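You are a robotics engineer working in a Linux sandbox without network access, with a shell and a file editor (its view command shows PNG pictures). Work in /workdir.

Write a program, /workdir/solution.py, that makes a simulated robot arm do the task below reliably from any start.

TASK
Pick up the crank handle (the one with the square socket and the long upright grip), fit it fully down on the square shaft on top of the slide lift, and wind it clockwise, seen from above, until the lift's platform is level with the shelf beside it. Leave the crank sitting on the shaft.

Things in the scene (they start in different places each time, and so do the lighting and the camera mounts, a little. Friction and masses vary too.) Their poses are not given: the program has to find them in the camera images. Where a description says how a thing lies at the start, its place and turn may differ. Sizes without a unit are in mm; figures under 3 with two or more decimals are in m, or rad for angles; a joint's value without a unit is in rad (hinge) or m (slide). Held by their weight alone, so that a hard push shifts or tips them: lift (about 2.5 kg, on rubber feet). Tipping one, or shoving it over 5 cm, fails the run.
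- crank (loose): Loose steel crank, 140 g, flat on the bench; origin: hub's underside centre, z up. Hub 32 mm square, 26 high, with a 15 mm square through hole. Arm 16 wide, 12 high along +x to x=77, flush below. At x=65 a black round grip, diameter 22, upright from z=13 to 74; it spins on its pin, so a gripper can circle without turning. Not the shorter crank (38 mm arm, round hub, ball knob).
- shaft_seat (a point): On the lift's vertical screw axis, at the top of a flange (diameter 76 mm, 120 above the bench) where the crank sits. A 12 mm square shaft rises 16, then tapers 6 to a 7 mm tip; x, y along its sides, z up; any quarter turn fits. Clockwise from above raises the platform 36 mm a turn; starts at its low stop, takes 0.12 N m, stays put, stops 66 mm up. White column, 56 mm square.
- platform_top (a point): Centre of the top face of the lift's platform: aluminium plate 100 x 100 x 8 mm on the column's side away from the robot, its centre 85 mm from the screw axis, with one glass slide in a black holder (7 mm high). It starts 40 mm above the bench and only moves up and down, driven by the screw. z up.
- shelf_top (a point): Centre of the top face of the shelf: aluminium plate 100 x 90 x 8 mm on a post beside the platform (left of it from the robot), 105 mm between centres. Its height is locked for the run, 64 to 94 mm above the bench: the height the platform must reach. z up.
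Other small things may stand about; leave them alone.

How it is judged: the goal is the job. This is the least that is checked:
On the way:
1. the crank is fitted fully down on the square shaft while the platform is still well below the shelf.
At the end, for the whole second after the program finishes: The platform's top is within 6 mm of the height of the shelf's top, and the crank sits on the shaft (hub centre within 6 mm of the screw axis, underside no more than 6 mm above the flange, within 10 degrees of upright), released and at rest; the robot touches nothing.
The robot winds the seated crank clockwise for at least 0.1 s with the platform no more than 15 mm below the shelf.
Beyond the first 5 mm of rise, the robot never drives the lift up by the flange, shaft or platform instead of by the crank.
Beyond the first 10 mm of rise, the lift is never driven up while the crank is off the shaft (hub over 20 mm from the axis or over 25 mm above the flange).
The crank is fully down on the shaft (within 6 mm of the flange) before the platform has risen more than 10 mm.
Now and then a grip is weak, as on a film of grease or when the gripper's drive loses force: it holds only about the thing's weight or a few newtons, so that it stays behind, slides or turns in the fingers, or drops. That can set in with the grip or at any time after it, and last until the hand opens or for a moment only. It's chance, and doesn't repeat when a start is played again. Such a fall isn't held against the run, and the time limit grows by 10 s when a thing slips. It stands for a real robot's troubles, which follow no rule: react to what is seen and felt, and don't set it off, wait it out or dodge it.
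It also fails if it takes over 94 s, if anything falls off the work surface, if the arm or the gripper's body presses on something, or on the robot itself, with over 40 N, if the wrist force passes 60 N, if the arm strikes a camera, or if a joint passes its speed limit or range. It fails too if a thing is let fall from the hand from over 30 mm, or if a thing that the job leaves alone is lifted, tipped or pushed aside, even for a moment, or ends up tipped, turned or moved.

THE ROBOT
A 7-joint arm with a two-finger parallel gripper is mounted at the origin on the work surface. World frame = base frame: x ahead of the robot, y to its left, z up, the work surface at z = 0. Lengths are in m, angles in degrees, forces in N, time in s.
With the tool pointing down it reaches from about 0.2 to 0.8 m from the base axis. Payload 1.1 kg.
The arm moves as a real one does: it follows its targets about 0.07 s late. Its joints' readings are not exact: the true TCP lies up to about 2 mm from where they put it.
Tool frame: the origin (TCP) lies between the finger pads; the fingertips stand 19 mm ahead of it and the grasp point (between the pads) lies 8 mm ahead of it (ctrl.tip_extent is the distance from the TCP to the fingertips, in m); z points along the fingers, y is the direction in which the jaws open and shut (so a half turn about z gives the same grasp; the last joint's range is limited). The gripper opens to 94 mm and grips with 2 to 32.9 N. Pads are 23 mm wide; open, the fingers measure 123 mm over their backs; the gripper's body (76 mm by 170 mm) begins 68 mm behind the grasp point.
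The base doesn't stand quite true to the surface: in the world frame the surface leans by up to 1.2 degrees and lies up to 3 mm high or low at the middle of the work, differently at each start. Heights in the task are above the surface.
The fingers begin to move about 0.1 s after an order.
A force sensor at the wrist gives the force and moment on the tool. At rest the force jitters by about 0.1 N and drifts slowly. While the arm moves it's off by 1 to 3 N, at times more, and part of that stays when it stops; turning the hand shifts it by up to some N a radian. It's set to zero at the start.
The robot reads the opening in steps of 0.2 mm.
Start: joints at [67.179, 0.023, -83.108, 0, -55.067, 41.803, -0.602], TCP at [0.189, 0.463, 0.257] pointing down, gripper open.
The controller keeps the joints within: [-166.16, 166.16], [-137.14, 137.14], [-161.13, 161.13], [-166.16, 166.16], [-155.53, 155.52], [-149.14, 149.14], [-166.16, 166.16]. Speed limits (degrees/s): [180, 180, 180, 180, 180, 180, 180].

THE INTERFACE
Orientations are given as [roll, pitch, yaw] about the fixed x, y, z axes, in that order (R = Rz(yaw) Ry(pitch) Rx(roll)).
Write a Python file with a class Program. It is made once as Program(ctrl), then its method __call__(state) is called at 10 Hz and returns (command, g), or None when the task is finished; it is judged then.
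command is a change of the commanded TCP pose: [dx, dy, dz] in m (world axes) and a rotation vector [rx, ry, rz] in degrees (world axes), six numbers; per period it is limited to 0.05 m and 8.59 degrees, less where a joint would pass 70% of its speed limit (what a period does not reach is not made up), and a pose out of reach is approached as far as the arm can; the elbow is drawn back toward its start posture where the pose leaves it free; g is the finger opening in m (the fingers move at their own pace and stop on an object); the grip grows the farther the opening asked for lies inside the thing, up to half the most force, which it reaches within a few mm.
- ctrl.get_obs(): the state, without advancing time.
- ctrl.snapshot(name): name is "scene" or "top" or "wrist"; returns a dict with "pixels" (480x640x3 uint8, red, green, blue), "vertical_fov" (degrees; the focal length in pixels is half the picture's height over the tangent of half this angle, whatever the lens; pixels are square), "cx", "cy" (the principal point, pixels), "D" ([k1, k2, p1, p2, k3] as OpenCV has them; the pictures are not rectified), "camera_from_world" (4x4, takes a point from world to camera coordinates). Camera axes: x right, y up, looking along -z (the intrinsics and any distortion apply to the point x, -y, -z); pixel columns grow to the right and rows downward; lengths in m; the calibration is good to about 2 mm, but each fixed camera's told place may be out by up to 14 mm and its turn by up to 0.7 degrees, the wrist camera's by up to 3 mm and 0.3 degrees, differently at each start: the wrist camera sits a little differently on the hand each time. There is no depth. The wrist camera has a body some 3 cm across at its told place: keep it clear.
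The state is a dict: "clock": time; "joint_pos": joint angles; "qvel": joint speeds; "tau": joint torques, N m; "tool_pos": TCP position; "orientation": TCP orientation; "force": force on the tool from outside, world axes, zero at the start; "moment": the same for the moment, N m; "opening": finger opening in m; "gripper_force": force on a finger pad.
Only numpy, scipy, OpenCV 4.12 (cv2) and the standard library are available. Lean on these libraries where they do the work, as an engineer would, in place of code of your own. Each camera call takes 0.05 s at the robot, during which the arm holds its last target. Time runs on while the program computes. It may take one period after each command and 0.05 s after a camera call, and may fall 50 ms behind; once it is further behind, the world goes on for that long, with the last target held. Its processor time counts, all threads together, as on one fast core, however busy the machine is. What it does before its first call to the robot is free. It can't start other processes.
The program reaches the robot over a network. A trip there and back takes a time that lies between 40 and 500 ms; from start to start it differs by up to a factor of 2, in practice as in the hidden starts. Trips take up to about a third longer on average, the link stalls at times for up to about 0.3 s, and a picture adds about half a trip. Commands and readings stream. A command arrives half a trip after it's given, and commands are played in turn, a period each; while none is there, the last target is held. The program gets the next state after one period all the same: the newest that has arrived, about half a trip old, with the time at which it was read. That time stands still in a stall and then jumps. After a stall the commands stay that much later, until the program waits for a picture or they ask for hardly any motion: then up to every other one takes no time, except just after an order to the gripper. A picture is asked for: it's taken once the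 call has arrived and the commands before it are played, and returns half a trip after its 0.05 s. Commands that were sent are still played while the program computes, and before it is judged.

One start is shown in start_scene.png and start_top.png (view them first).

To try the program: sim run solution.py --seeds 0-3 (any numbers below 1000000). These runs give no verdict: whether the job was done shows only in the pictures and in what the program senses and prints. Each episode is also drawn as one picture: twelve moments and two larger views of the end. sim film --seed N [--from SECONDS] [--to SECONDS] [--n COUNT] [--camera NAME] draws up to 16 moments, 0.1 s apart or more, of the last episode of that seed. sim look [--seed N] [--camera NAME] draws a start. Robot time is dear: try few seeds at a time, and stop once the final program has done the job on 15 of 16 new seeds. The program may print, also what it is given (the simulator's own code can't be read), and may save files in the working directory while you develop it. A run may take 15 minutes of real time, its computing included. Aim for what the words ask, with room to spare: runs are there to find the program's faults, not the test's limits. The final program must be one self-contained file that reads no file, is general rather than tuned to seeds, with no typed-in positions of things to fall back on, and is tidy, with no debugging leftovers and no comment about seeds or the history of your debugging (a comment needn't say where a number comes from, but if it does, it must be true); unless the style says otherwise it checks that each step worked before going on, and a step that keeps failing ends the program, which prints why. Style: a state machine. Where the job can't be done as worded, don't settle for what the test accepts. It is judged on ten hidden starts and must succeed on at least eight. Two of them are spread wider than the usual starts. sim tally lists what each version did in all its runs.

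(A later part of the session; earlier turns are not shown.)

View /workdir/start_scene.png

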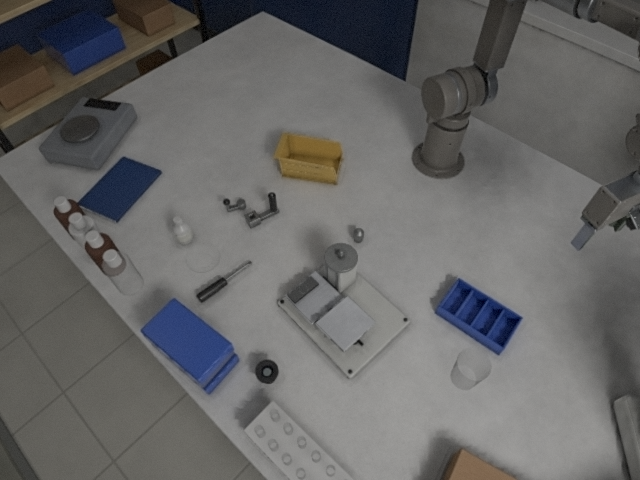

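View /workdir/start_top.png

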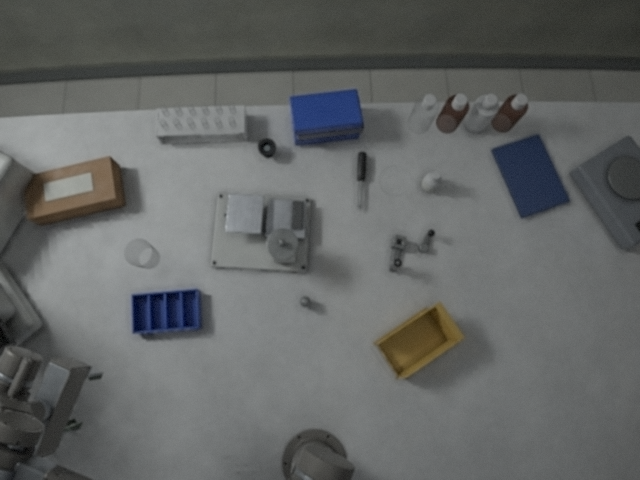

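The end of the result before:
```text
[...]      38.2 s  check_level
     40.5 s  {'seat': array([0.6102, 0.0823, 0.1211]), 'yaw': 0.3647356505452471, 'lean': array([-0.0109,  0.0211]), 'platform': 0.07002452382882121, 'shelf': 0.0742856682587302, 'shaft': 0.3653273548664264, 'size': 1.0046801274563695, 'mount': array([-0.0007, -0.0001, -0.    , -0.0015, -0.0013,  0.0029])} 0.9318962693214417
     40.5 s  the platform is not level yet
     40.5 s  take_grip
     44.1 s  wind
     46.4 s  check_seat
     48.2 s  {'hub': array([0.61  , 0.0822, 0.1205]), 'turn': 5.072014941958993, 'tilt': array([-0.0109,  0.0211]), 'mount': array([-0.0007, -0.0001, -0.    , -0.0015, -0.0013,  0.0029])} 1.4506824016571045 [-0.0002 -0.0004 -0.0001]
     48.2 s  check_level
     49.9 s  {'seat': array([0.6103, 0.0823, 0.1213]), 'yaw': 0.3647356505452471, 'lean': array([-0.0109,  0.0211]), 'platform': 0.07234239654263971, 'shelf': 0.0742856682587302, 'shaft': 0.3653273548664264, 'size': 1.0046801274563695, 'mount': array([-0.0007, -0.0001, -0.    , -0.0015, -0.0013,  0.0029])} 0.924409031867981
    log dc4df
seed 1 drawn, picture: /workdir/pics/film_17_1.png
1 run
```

```bash
cd /workdir; cat > show.py <<'E'
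import sys,pickle,numpy as np,cv2
np.set_printoptions(precision=1,suppress=True,linewidth=200)
L=pickle.load(open(f'data/run_{sys.argv[1]}.pkl','rb'))
im=[d['pixels'][:360,:,::-1].copy() for d in L['shots'][1:]]
for i,(m,d) in enumerate(zip(im,L['shots'][1:])): cv2.putText(m,'%d %.1f'%(i+1,d['st']['clock']),(5,20),0,.6,(0,0,255),2)
while len(im)%3: im.append(im[0]*0)
cv2.imwrite('m.png',np.vstack([np.hstack(im[i:i+3]) for i in range(0,len(im),3)]))
if len(sys.argv)>2:
  for st,r,p in L['steps'][::int(sys.argv[4]) if len(sys.argv)>4 else 1]:
    if float(sys.argv[2])<=st['clock']<=float(sys.argv[3]): print('%.2f'%st['clock'],st['tool_pos']*1e3,p*1e3,'F',st['force'],'M',st['moment']*1e3,'%.1f %.1f'%(st['opening']*1e3,st['gripper_force']),'%.1f'%np.abs(st['qvel']).max())
E
python3 show.py dc4df 14 38 2
```

View /workdir/m.png

View /workdir/pics/film_17_1.png

```text
14.00 [ 572.9 -244.4   61.4] [ 573.1 -244.6   58.1] F [-1.1  0.8 -0.1] M [26.1  2.2 21. ] 45.9 0.0 2.5
14.61 [ 573.1 -244.6   59. ] [ 573.2 -244.7   53.4] F [-1.3  1.3  0.2] M [14.2 -0.9 14.3] 45.9 0.0 0.1
14.81 [ 573.5 -244.7   59. ] [ 573.2 -244.9   44.9] F [-1.2  1.2 -0.1] M [24.  20.6 16.1] 45.9 0.0 0.9
15.01 [ 573.7 -244.8   54.4] [ 573.2 -245.1   35.5] F [-1.2  0.3  0.6] M [16.8 14.7 23.7] 45.9 0.0 2.5
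15.19 [ 573.4 -244.7   45.9] [ 573.2 -245.2   28.9] F [-1.4  0.7 -0.7] M [21.5  6.9 17.5] 45.9 0.0 3.3
15.40 [ 573.3 -244.6   35.9] [ 573.2 -245.3   26.1] F [-0.7  1.   0.3] M [14.2  4.1 25.2] 45.9 0.0 3.0
15.61 [ 573.  -245.5   29. ] [ 573.2 -245.3   26.1] F [-1.4  0.9 -0.5] M [ 9.3  3.8 23.5] 45.9 0.0 1.6
15.81 [ 573.1 -245.6   26.4] [ 573.2 -245.3   26.1] F [-1.3  1.3 -0.4] M [19.9 12.1 21.9] 45.9 0.0 0.3
16.00 [ 573.2 -245.6   26.4] [ 573.2 -245.3   26.1] F [-1.5  1.  -0.2] M [11.9  7.8 30.1] 45.9 0.0 0.1
16.18 [ 573.3 -245.7   26.4] [ 573.2 -245.3   26.1] F [-1.7  1.   1.1] M [-19.8  68.4  26.5] 32.1 16.4 0.2
16.41 [ 573.3 -245.7   26.4] [ 573.2 -245.3   26.1] F [-1.6  1.2  1. ] M [42.3 29.2 29.1] 32.1 16.4 0.1
17.00 [ 573.5 -245.8   26.4] [ 573.4 -245.7   37.3] F [-2.   1.4  1.5] M [ 63.8 129.   25.6] 32.1 16.4 0.1
17.18 [ 573.5 -245.8   26.4] [ 573.4 -245.7   62.7] F [-1.   1.   1.6] M [ -9.4 -56.8  37.6] 32.1 16.4 0.2
17.40 [ 567.9 -243.3   28.9] [ 573.4 -245.7   99.1] F [-1.8  0.6 -3.5] M [64.7 72.  15.1] 32.1 16.3 6.7
17.57 [ 570.7 -244.5   54.8] [ 573.4 -245.7  135.5] F [-1.3  1.2 -2.3] M [33.6 -6.3 17.3] 32.1 16.3 11.6
17.80 [ 573.2 -245.6  100.3] [ 573.4 -245.7  168.2] F [-1.1  1.1 -1.6] M [40.5 24.1 27.3] 32.1 16.3 12.8
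17.99 [ 573.1 -245.6  135.3] [ 573.4 -245.7  186.4] F [-1.2  1.1 -1.6] M [45.5 12.2  9.8] 32.1 16.3 13.7
18.20 [ 573.6 -245.8  169.5] [ 573.4 -245.7  190. ] F [-0.4  1.1 -0.6] M [42.4 11.5 17.3] 32.1 16.3 10.2
18.40 [ 573.3 -245.7  186.8] [ 573.8 -240.2  190.3] F [-0.6  0.8 -1.3] M [48.8 18.9 20.4] 32.1 16.3 4.4
19.02 [ 573.1 -245.6  190.3] [ 576.9 -212.8  190.2] F [-1.2  1.  -1.9] M [43.8 26.5 23.3] 32.1 16.3 0.2
19.22 [ 574.9 -242.   192.8] [ 582.4 -163.6  190.2] F [-0.9 -0.2 -1. ] M [-50.3  14.4  19. ] 32.1 16.3 6.0
19.42 [ 577.4 -214.5  191.9] [ 588.6 -108.9  190.2] F [-1.2  0.3 -1.4] M [-30.8  26.7  15.6] 32.1 16.3 17.9
19.62 [ 582.6 -165.7  191.4] [594.7 -54.2 190.1] F [-2.7  0.9 -1.1] M [29.1 20.9 18.3] 32.1 16.3 26.1
19.82 [ 588.8 -110.4  191.6] [600.9   0.5 190.1] F [ 0.4 -0.1 -1.5] M [50.5 24.7 19.2] 32.1 16.3 26.3
20.02 [594.9 -55.7 191.5] [606.4  49.8 190. ] F [-1.9  1.  -2.6] M [48.1 20.1 26.1] 32.1 16.3 26.4
20.22 [597.8  -0.9 191.6] [609.5  77.1 190. ] F [-2.4  2.6 -1. ] M [48.3 41.9 20.4] 32.1 16.3 26.0
20.42 [602.1  48.7 191.8] [610.1  82.6 187.8] F [-0.7  2.4 -2.6] M [102.4   7.1  19.2] 32.1 16.3 18.6
20.62 [607.4  77.2 191.2] [610.1  82.6 178.8] F [-1.8  0.7 -2.4] M [108.1   5.   32.5] 32.1 16.3 7.6
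20.82 [609.5  83.7 188.7] [610.1  82.6 176.5] F [-1.5  0.6 -1.6] M [46.7 25.3 30.4] 32.1 16.3 1.4
21.02 [612.2  84.1 182.8] [610.3  83.3 176.5] F [-0.8  1.  -1.4] M [35.4  0.4 19.3] 32.1 16.3 4.9
21.61 [610.1  83.8 176.2] [610.3  82.1 176.5] F [-1.1  0.8 -1.5] M [36.  14.2 17. ] 32.1 16.3 0.2
21.82 [610.   83.8 175.9] [610.3  82.1 175.3] F [-0.8  1.  -1.4] M [45.  25.8 15. ] 32.1 16.3 0.2
22.02 [609.9  83.3 175.6] [610.3  82.1 172.6] F [-1.2  1.1 -1.8] M [54.1 18.3 12.2] 32.1 16.3 1.0
22.22 [610.2  81.8 174.7] [610.3  82.1 168.7] F [-0.8  1.  -1.4] M [43.7 10.6 14.3] 32.1 16.3 1.0
22.40 [610.3  81.4 173. ] [610.3  82.1 164.8] F [-1.2  1.2 -1.4] M [41.  33.8 20.1] 32.1 16.3 1.3
22.61 [610.4  81.3 169.8] [610.3  82.1 160.9] F [-1.   1.1 -1.1] M [44.  17.1 23.5] 32.1 16.3 1.7
22.82 [610.2  81.2 164.7] [610.3  82.1 157. ] F [-0.9  0.9 -1.4] M [54.9 21.1 16.5] 32.1 16.3 1.6
23.02 [610.2  81.2 160.6] [610.3  82.1 153.2] F [-1.1  1.5 -1.4] M [35.1 18.5 19.7] 32.1 16.3 1.5
23.22 [610.2  81.2 156.8] [610.3  82.1 149.7] F [-0.5  1.  -1.5] M [45.3 31.2 14.5] 32.1 16.3 1.5
23.42 [610.2  81.2 152.8] [610.3  82.1 147.7] F [-1.1  1.2 -1.5] M [32.8 24.5 -2.5] 32.1 16.3 1.5
23.59 [610.2  81.2 149.7] [610.3  82.1 147.3] F [-1.3  1.2 -1.4] M [53.1 15.8 20.5] 32.1 16.3 1.1
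23.82 [610.2  80.9 147.5] [610.3  82.1 147.3] F [-1.   0.6 -1.6] M [36.9  4.9  6.6] 32.1 16.3 0.5
24.02 [610.2  80.8 147.1] [610.3  82.1 147.3] F [-0.9  1.1 -1.8] M [34.1 29.  10.3] 32.1 16.3 0.1
24.22 [610.3  80.9 147.2] [610.3  82.1 150.7] F [-1.1  1.2  0.3] M [23.5 11.2 17.5] 45.1 0.0 0.1
24.42 [610.3  80.8 147.2] [610.3  82.1 167.3] F [-1.   1.1  0.1] M [27.1 -1.   5.5] 45.9 0.0 0.1
24.62 [609.8  80.8 147.2] [610.3  82.1 197.2] F [-1.1  1.2 -0.4] M [ 24.8 -10.3  14.4] 45.9 0.0 5.1
24.80 [608.6  80.6 158.4] [610.3  82.1 220.5] F [-0.8  1.3 -1.4] M [35.7  2.5  4.7] 45.9 0.0 10.8
25.02 [610.5  80.9 196. ] [610.3  82.1 230.5] F [-0.8 -0.1  0.4] M [20.3  2.8 20.9] 45.9 0.0 15.0
25.22 [610.8  80.9 221.2] [604.   98.4 230.5] F [-0.9  1.3  0.7] M [29.  12.5 26.7] 45.9 0.0 7.7
25.42 [610.4  80.9 230.2] [600.9 106.6 230.5] F [-1.3  1.1  0.4] M [ 15.4 -11.3  26. ] 45.9 0.0 2.8
25.62 [606.4  93.  234.4] [603.   99.8 231.1] F [-0.8  0.9 -0.1] M [13.8 -2.4 24.2] 45.9 0.0 9.7
26.29 [600.6 105.7 230.8] [613.7  73.6 231.1] F [-1.   1.1 -0.1] M [16.4 19.8 11. ] 45.9 0.0 0.1
26.48 [600.7 105.5 230.8] [628.7  36.9 231.1] F [-1.3  2.7 -0.6] M [103.6  23.3   6. ] 45.9 0.0 8.3
26.70 [611.4  77.1 230.3] [635.2  21.2 231.1] F [-2.9  1.2 -0.1] M [43.8  7.1 31. ] 45.9 0.0 20.4
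26.89 [626.5  40.6 229.7] [635.2  21.2 226.9] F [-2.2  1.1  0.8] M [-29.5  -0.6  16.1] 45.9 0.0 13.7
27.10 [634.6  22.2 229.9] [635.2  21.2 217.1] F [-1.2  0.1  0.3] M [-11.9 -11.3  10.4] 45.9 0.0 2.5
27.30 [636.3  21.6 229.6] [635.2  21.2 203. ] F [-1.1  0.8  0.3] M [12.6 10.3 10. ] 45.9 0.0 4.4
27.48 [636.4  21.6 219.9] [635.2  21.2 188.9] F [-1.6  0.8 -0.1] M [13.9 20.6 25.3] 45.9 0.0 7.1
27.70 [635.3  21.6 202.7] [635.2  21.2 179. ] F [-0.8  0.8  0.5] M [22.  14.9 16.8] 45.9 0.0 7.1
27.88 [635.1  21.5 189.5] [635.2  21.2 174.8] F [-1.2  0.7 -0.1] M [20.5 -4.  21.1] 45.9 0.0 6.1
28.10 [635.   21.5 178.2] [635.2  21.2 174.8] F [-0.4  1.3  0.2] M [21.9 -4.5 16.2] 45.9 0.0 2.9
28.30 [635.1  21.5 174. ] [635.2  21.2 174.8] F [-0.7  0.8 -0.3] M [14.6  2.2  9. ] 45.9 0.0 0.6
28.50 [635.1  21.5 173.9] [635.2  21.2 174.8] F [-0.8  0.8 -0. ] M [16.8  2.7 15.4] 45.9 0.0 0.1
28.70 [635.1  21.5 173.9] [635.2  21.2 174.8] F [-0.8  0.7 -0.2] M [14.9 -1.7 16.3] 40.4 0.0 0.1
28.90 [635.1  21.5 173.9] [635.2  21.2 174.8] F [-0.8  1.  -0.2] M [23.2  9.5 16.4] 21.6 16.4 0.2
29.10 [635.1  21.5 173.9] [632.6  21.8 174.7] F [-0.9  1.  -0.3] M [28.6  9.8  8.8] 21.6 16.4 0.2
29.29 [635.1  21.6 173.9] [626.1  19.9 174.9] F [-1.2  0.8 -0.2] M [27.1 63.9 22.1] 21.6 16.4 0.8
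29.49 [635.   21.5 172.4] [615.6  18.3 175.1] F [ 0.  -0.   7.9] M [-43.3 -96.7   7. ] 21.6 16.4 3.3
29.70 [630.6  21.3 172.6] [602.   18.8 175.4] F [ 1.7 -1.3  7.7] M [-299.1 -402.5   -0.6] 21.6 16.4 7.8
29.89 [622.   19.9 173.6] [588.8  22.2 175.6] F [ 3.1 -7.1  7.8] M [-1546.2  -626.6   -17.5] 21.6 16.4 11.5
30.10 [607.   18.3 173.9] [576.6  28.2 175.8] F [ 0.4 -8.5  8. ] M [-1866.2  -342.2    -0.2] 21.6 16.4 12.4
30.30 [594.3  19.3 173.8] [566.   36.6 176. ] F [1.9 0.8 7. ] M [ -88.4 -550.9   -0.6] 21.6 16.4 11.2
30.50 [581.5  24.2 174.1] [557.3  47.  176. ] F [ 1.  -2.6  7.3] M [-633.3 -316.8  -12.6] 21.6 16.4 9.8
30.70 [569.7  31.9 174.2] [550.9  59.  176. ] F [-2.3 -4.5  8.9] M [-1016.2    59.7     4.8] 21.6 16.4 8.1
30.90 [559.7  42.1 174.4] [547.2  72.1 176. ] F [-4.1 -5.4 11.2] M [-1116.3   441.8    10.7] 21.6 16.4 6.1
31.10 [552.2  54.1 174.4] [546.3  85.6 175.8] F [-5.5 -4.4 11.4] M [-1063.2   813.     12.5] 21.6 16.4 6.9
31.29 [547.5  66.7 174.4] [548.3  99.1 175.7] F [-7.7 -3.2 14. ] M [-897.6 1159.7    7.4] 21.6 16.4 7.3
31.50 [545.3  81.1 174.4] [552.9 111.8 175.4] F [-5.9 -1.7 12.9] M [-590.7  727.1    7.6] 21.6 16.5 7.2
31.70 [546.1  94.5 174.3] [560.2 123.3 175.1] F [-5.7 -1.4 12.2] M [-471.9  649.3    4.6] 21.6 16.4 6.6
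31.90 [549.9 107.4 174.2] [569.6 133.1 174.8] F [-6.2 -0.  13. ] M [-267.9  909.8  -11. ] 21.6 16.5 7.0
32.10 [556.6 119.8 174. ] [580.9 140.6 174.5] F [-7.3  2.1 13.2] M [  28.  1074.4   -3.7] 21.6 16.5 9.0
32.29 [565.4 130.2 173.9] [593.5 145.7 174.2] F [-7.1  3.4 14.2] M [ 333.2 1150.4   -2.2] 21.6 16.5 10.6
32.50 [577.5 139.3 173.6] [606.9 148.  173.9] F [-7.   5.2 13.2] M [ 613.9 1067.1   10.9] 21.6 16.5 12.0
32.70 [590.6 145.1 173.4] [620.5 147.5 173.6] F [-5.8  6.1 12.7] M [802.4 897.7   5.1] 21.6 16.5 12.7
32.89 [603.8 148.2 173.1] [633.6 144.2 173.4] F [-3.6  2.3 11.9] M [ -3.8 602.9   9.8] 21.6 16.5 12.7
33.10 [615.4 150.4 171.3] [645.8 138.2 173.2] F [-4.9 -3.4  9.4] M [-892.6  695.4    2.8] 21.6 16.5 12.0
33.30 [628.2 148.2 171. ] [656.5 129.8 173. ] F [-4.  -1.9 10.3] M [-616.8  851.    -2.1] 21.6 16.6 11.6
33.50 [640.6 143.2 171. ] [665.2 119.4 173. ] F [-5.   0.7  9.6] M [-240.5  909.6    1.8] 21.8 16.7 10.2
33.69 [651.3 136.  171. ] [671.6 107.4 173. ] F [-3.4  3.2 10.1] M [ 22.4 858.   -9. ] 21.8 16.8 8.5
33.90 [661.2 125.9 171.1] [675.3  94.3 173. ] F [-3.1  2.7  9.1] M [208.2 749.   -1.4] 21.8 16.9 6.0
34.10 [668.4 114.3 171.3] [676.2  80.8 173.2] F [-2.3  3.6  8.1] M [381.4 551.5  10.9] 21.8 16.8 5.7
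34.30 [673.4 101.6 171.3] [674.3  67.3 173.3] F [-0.7  3.4  7.2] M [526.2 132.7   9.4] 21.8 16.6 5.8
34.48 [675.6  89.3 171.4] [669.6  54.6 173.6] F [1.  3.7 5.8] M [ 547.4 -134.5    1.9] 21.8 16.4 5.8
34.70 [675.9  74.9 170.9] [662.4  43.1 173.9] F [-2.8  3.2  9. ] M [536.9 466.9   6.4] 21.8 16.5 5.5
34.89 [673.   62.5 171. ] [653.   33.3 174.2] F [0.5 2.3 6.8] M [504.5 -60.6  13.7] 21.6 16.4 7.3
35.10 [667.2  50.  171.3] [644.2  27.2 174.4] F [3.2 1.7 6.6] M [ 277.4 -586.6    1.2] 21.6 16.3 9.2
35.29 [659.6  39.8 171.7] [638.2  24.  174.6] F [ 4.6 -0.7  4.1] M [-144.9 -997.    -0. ] 21.6 16.3 10.4
35.49 [651.4  32.4 172.2] [635.5  22.9 174.6] F [ 5.4 -3.3  5.1] M [ -608.5 -1196.9    -8.5] 21.6 16.3 7.7
35.70 [645.   28.  172.6] [635.5  22.9 174.6] F [ 5.3 -4.6  5.4] M [ -849.6 -1168.6    -9.5] 21.6 16.3 4.6
35.89 [642.2  26.3 172.6] [635.5  22.9 174.6] F [ 4.5 -4.6  5. ] M [ -950.2 -1154.7   -15.9] 21.6 16.3 1.1
36.09 [640.1  26.4 171.7] [635.5  22.9 174.6] F [-0.8  0.6  0.3] M [ -15.2 -169.9   25.9] 26.1 0.6 5.3
36.29 [635.8  26.3 170.1] [635.5  22.9 179.3] F [-0.7  2.1 -0.3] M [132.1 -60.2  29.1] 45.5 0.3 1.3
36.49 [635.7  24.3 172.5] [635.5  22.9 202.6] F [-0.1  1.7 -0.7] M [ 210.8 -151.    36.1] 45.9 0.6 0.8
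36.69 [633.8  23.3 174.4] [635.5  22.9 225.9] F [ 1.7  0.2 -0.7] M [  23.7 -507.6   -2.1] 45.9 1.3 5.1
36.89 [633.   23.1 196.8] [633.4  28.1 230.5] F [-1.8  0.8 -0.7] M [ 68.9 -97.5  25.6] 45.9 0.3 15.5
37.10 [635.4  23.1 225.7] [622.5  54.2 230.5] F [-1.4  1.3  0.3] M [20.5 12.2 13.6] 45.9 0.0 7.5
37.30 [634.6  23.7 232.4] [607.2  90.8 230.5] F [-0.1  0.3 -0.4] M [-49.5 -35.8   6.2] 45.9 0.0 8.1
37.49 [624.6  48.3 232.1] [600.7 106.5 230.5] F [-0.2  1.   0.1] M [-19.9  -4.7  12.3] 45.9 0.0 18.3
37.70 [607.9  89.6 231.5] [600.7 106.5 230.5] F [-1.8  2.1  0.6] M [69.3 21.8 16.3] 45.9 0.0 14.5
```

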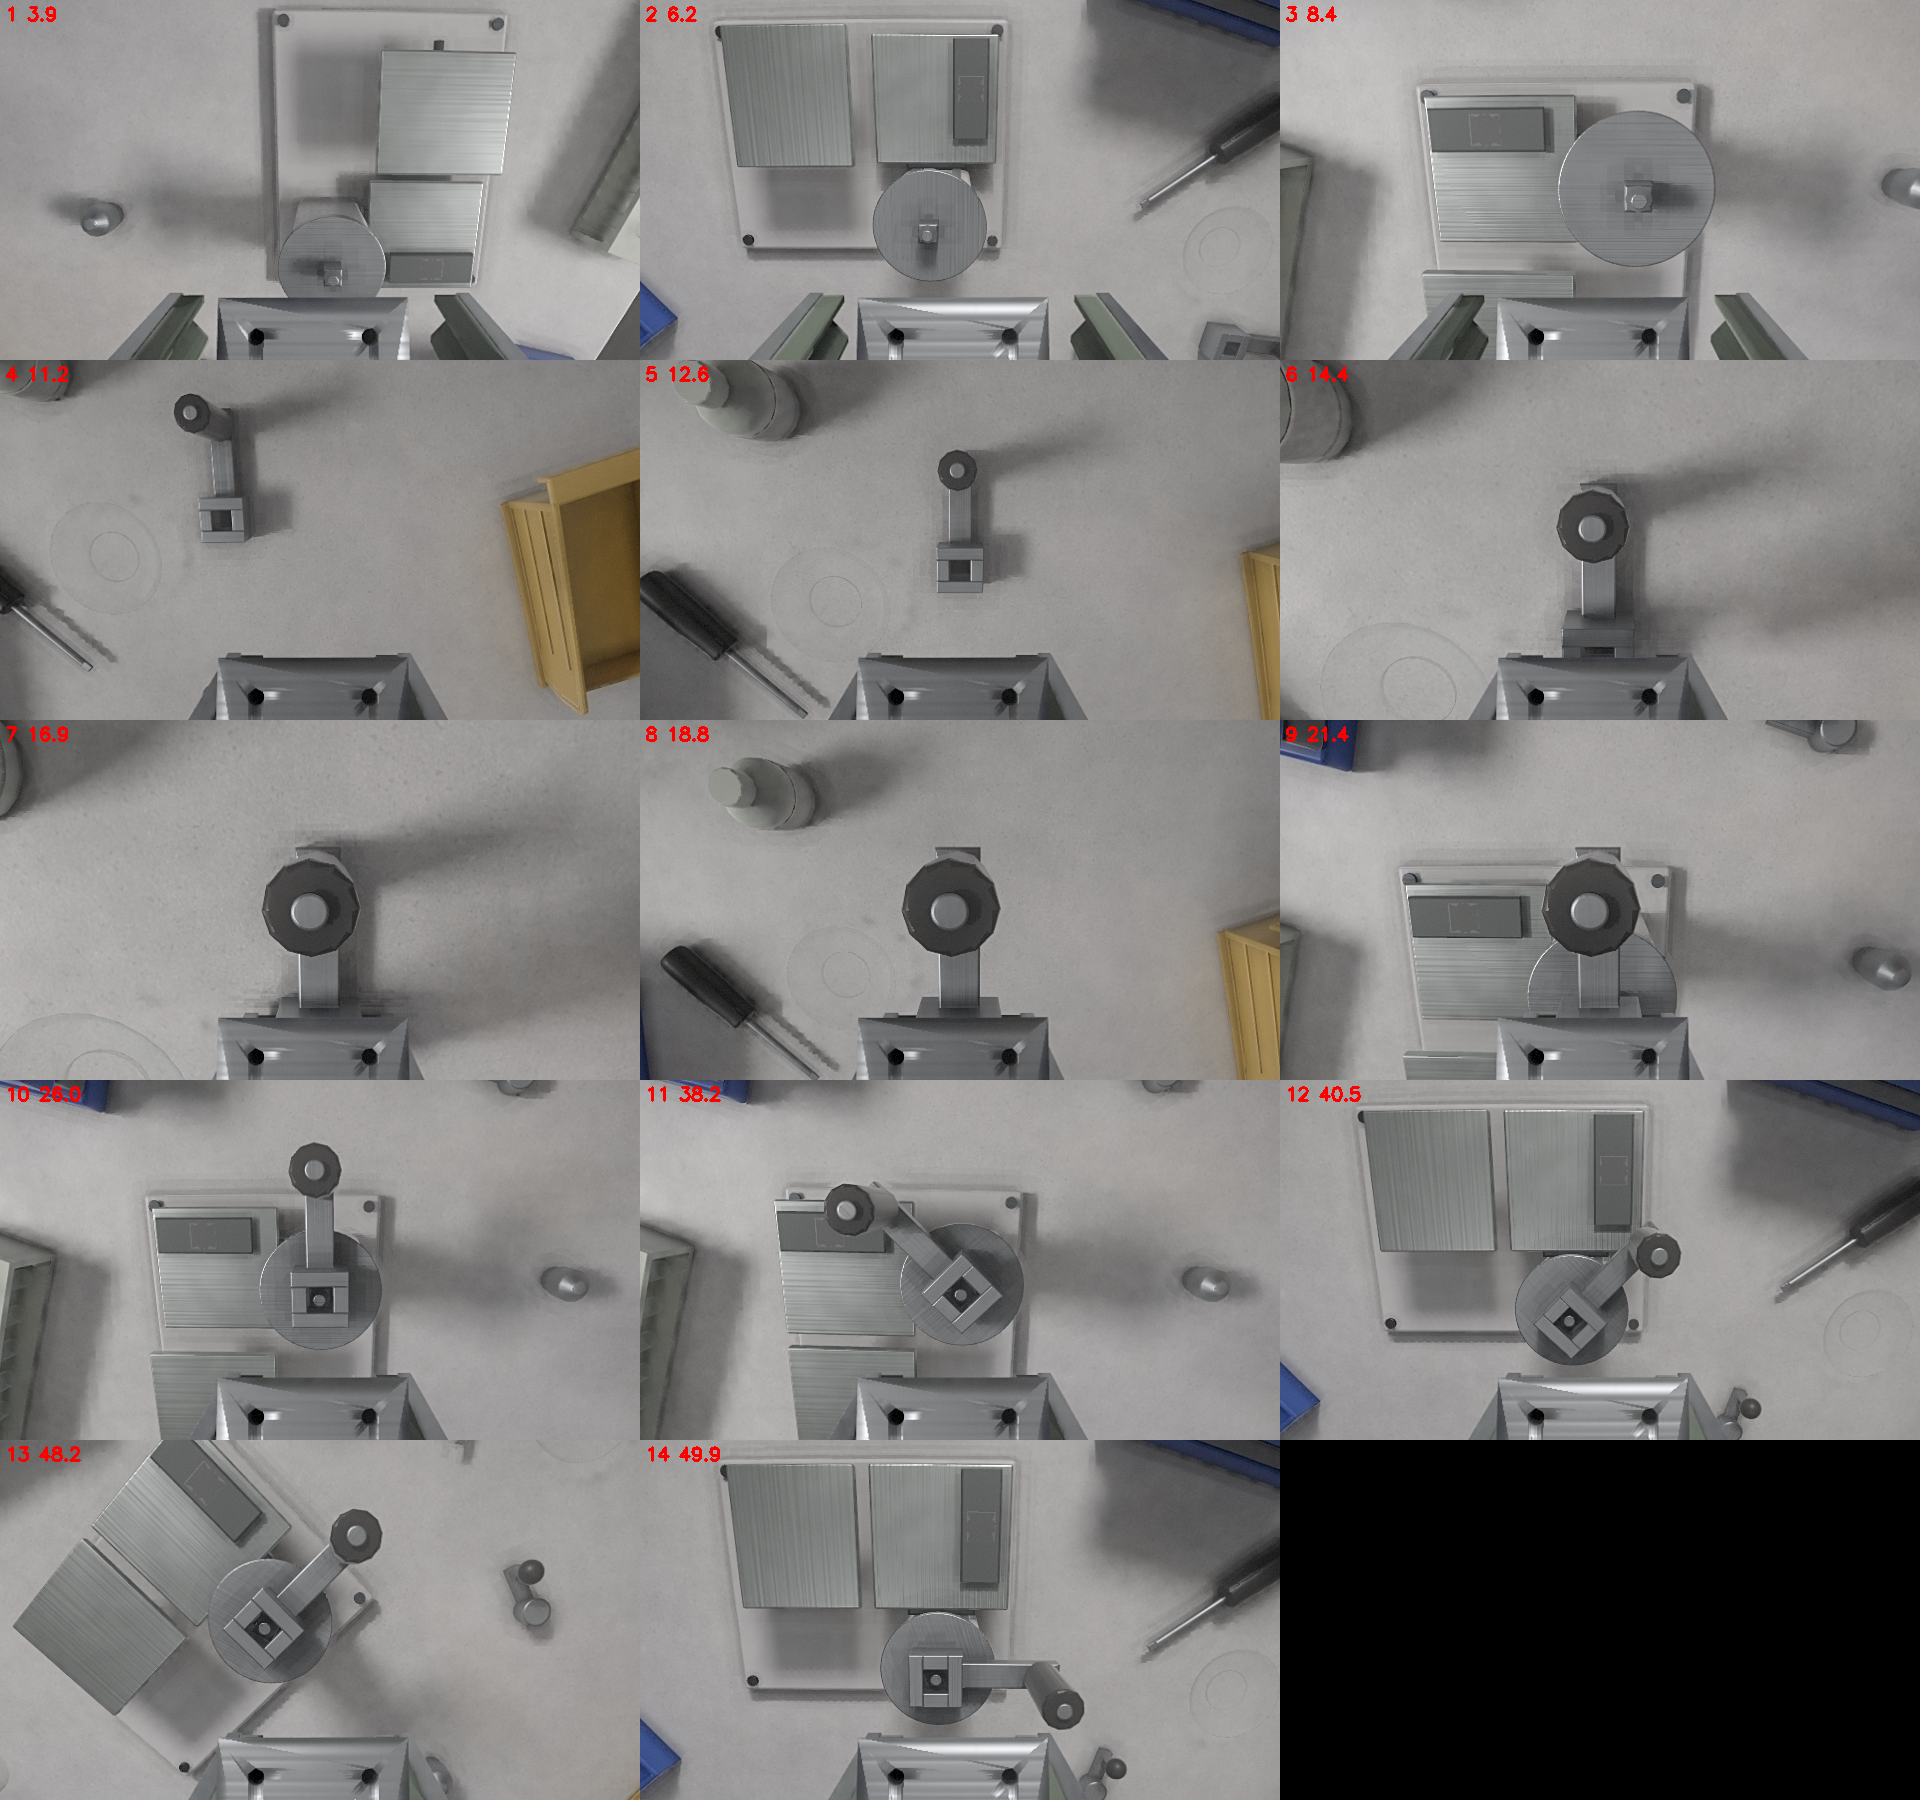

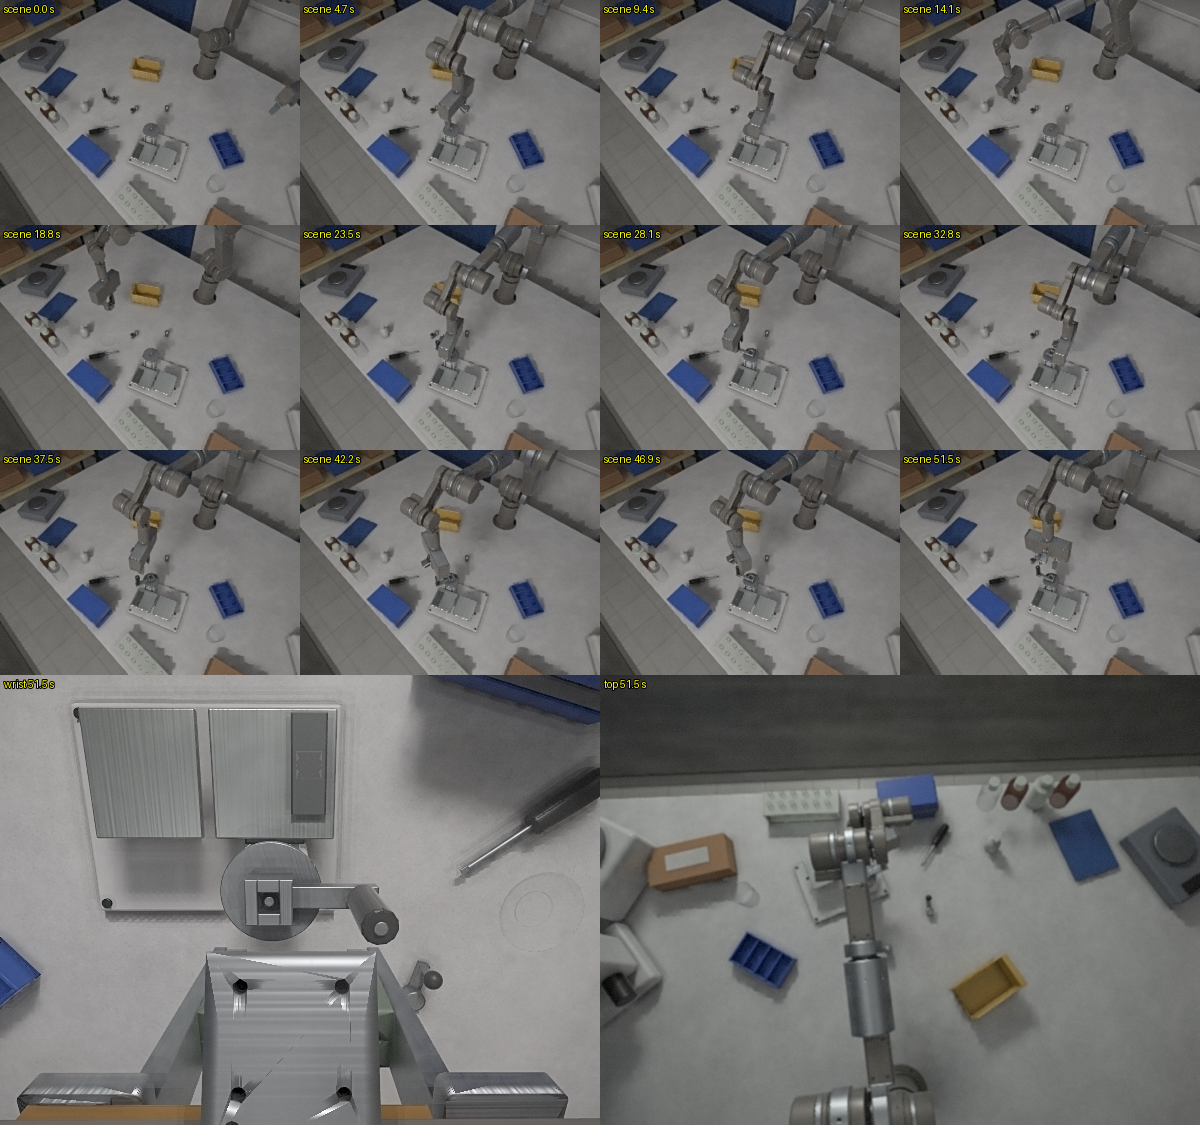

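```bash
cd /workdir; sim film --seed 1 --from 29 --to 36.9 --n 16 --camera wrist; python3 -c "
import pickle,numpy as np
np.set_printoptions(precision=1,suppress=True,linewidth=200)
L=pickle.load(open('data/run_dc4df.pkl','rb'))
for st,r,p in L['steps'][::3]:
  if 28.5<st['clock']<37 or 43.5<st['clock']<47: print('%.1f'%st['clock'],st['tool_pos']*1e3,st['orientation'],st['force'],st['gripper_force'])
"
```

```text
picture: /workdir/pics/part_0_1.png
28.6 [635.1  21.5 173.9] [180.   -0.  111.8] [-0.8  0.7  0. ] 0.0
28.9 [635.1  21.5 173.9] [180.   -0.  111.8] [-0.8  1.  -0.2] 16.388151347637177
29.2 [635.1  21.5 173.9] [180.   -0.  111.8] [-0.8  0.9 -0.1] 16.38818621635437
29.5 [635.   21.5 172.4] [179.9   0.  111.8] [ 0.  -0.   7.9] 16.423813104629517
29.8 [627.   21.  173.3] [179.5   0.2 111.9] [ 2.  -5.   7.4] 16.432645618915558
30.1 [607.   18.3 173.9] [179.7   0.5 111.9] [ 0.4 -8.5  8. ] 16.440829932689667
30.4 [587.9  21.4 173.9] [179.6   0.4 111.6] [ 1.7 -0.3  6.5] 16.430583894252777
30.7 [569.7  31.9 174.2] [179.9   0.3 111.5] [-2.3 -4.5  8.9] 16.43107831478119
31.0 [556.5  46.4 174.4] [-179.8    0.2  111.5] [-4.3 -5.4 10.7] 16.443801373243332
31.3 [547.5  66.7 174.4] [-179.6    0.1  111.5] [-7.7 -3.2 14. ] 16.449750512838364
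31.6 [545.2  87.8 174.4] [-179.7    0.2  111.6] [-2.7 -1.5  9.9] 16.450576186180115
31.9 [549.9 107.4 174.2] [-179.6    0.2  111.7] [-6.2 -0.  13. ] 16.45075723528862
32.2 [560.5 125.  173.9] [-179.6    0.   111.7] [-7.6  2.7 14. ] 16.457742154598236
32.5 [577.5 139.3 173.6] [-179.7   -0.1  111.8] [-7.   5.2 13.2] 16.471254229545593
32.8 [597.  146.8 173.3] [-179.9   -0.1  111.8] [-5.1  6.4 11.9] 16.480310261249542
33.1 [615.4 150.4 171.3] [-179.6   -0.1  112. ] [-4.9 -3.4  9.4] 16.48289680480957
33.4 [634.5 146.  171. ] [-179.6   -0.1  112.1] [-4.8 -0.7  8.3] 16.600768268108368
33.7 [651.3 136.  171. ] [-179.7   -0.1  112.2] [-3.4  3.2 10.1] 16.784282326698303
34.0 [665.1 120.3 171.2] [-179.9   -0.1  112.2] [-2.4  2.   9. ] 16.853747963905334
34.3 [673.4 101.6 171.3] [179.9  -0.  112.3] [-0.7  3.4  7.2] 16.605437994003296
34.6 [676.2  82.  171.2] [179.9  -0.  112.2] [-3.   3.2  6.4] 16.472378969192505
34.9 [673.   62.5 171. ] [179.7   0.  112.2] [0.5 2.3 6.8] 16.39506161212921
35.2 [663.5  44.5 171.5] [179.4   0.2 112.2] [3.3 0.1 4.9] 16.327068507671356
35.5 [651.4  32.4 172.2] [179.2   0.2 112.1] [ 5.4 -3.3  5.1] 16.29501074552536
35.8 [643.2  26.8 172.6] [179.3   0.3 112. ] [ 4.9 -4.4  4.9] 16.29016801714897
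36.1 [640.1  26.4 171.7] [179.6   0.2 112. ] [-0.8  0.6  0.3] 0.5578324757516384
36.4 [635.7  25.2 171.6] [-179.9    0.   112. ] [-0.3  1.3 -0.5] 0.5168336257338524
36.7 [633.8  23.3 174.4] [-179.7   -0.   111.8] [ 1.7  0.2 -0.7] 1.2984134629368782
43.5 [670.6  55.2 171.6] [-180.     0.   156.5] [-1.   0.5  0.1] 0.0
43.8 [670.7  55.2 171.6] [-180.     0.   156.5] [-0.7  0.4 -0.1] 0.0
44.1 [670.8  55.2 171.6] [180.    0.  156.5] [-1.   0.4 -0.1] 16.432776153087616
44.4 [670.9  55.2 171.6] [180.    0.1 156.5] [-1.1  0.4  0. ] 16.43376052379608
44.7 [669.6  52.2 171.3] [-179.9   -0.1  156.5] [-0.8  1.   2.1] 16.4279106259346
45.0 [660.5  39.9 172.1] [-179.9   -0.2  156.5] [-0.3  0.5 -1.9] 16.431494057178497
45.3 [645.   27.1 173.9] [-180.    -0.   156.5] [-0.1  4.  -3.9] 16.42998978495598
45.6 [628.7  20.1 174.5] [-180.    -0.   156.5] [ 0.5  4.2 -5.7] 16.45429238677025
45.9 [620.2  18.3 174.7] [-180.    -0.   156.5] [ 0.5  5.4 -6.3] 16.470842510461807
46.2 [619.1  17.7 175.1] [-180.    -0.   156.5] [-0.7  1.3 -0.3] 0.34666143357753754
46.5 [618.8  16.8 175.5] [-180.    -0.   156.4] [-1.4  0.4  0.5] 0.0
46.8 [617.9  16.8 175.7] [-179.9   -0.2  156.4] [-1.  -0.1 -0.7] 0.0
```

View /workdir/pics/part_0_1.png

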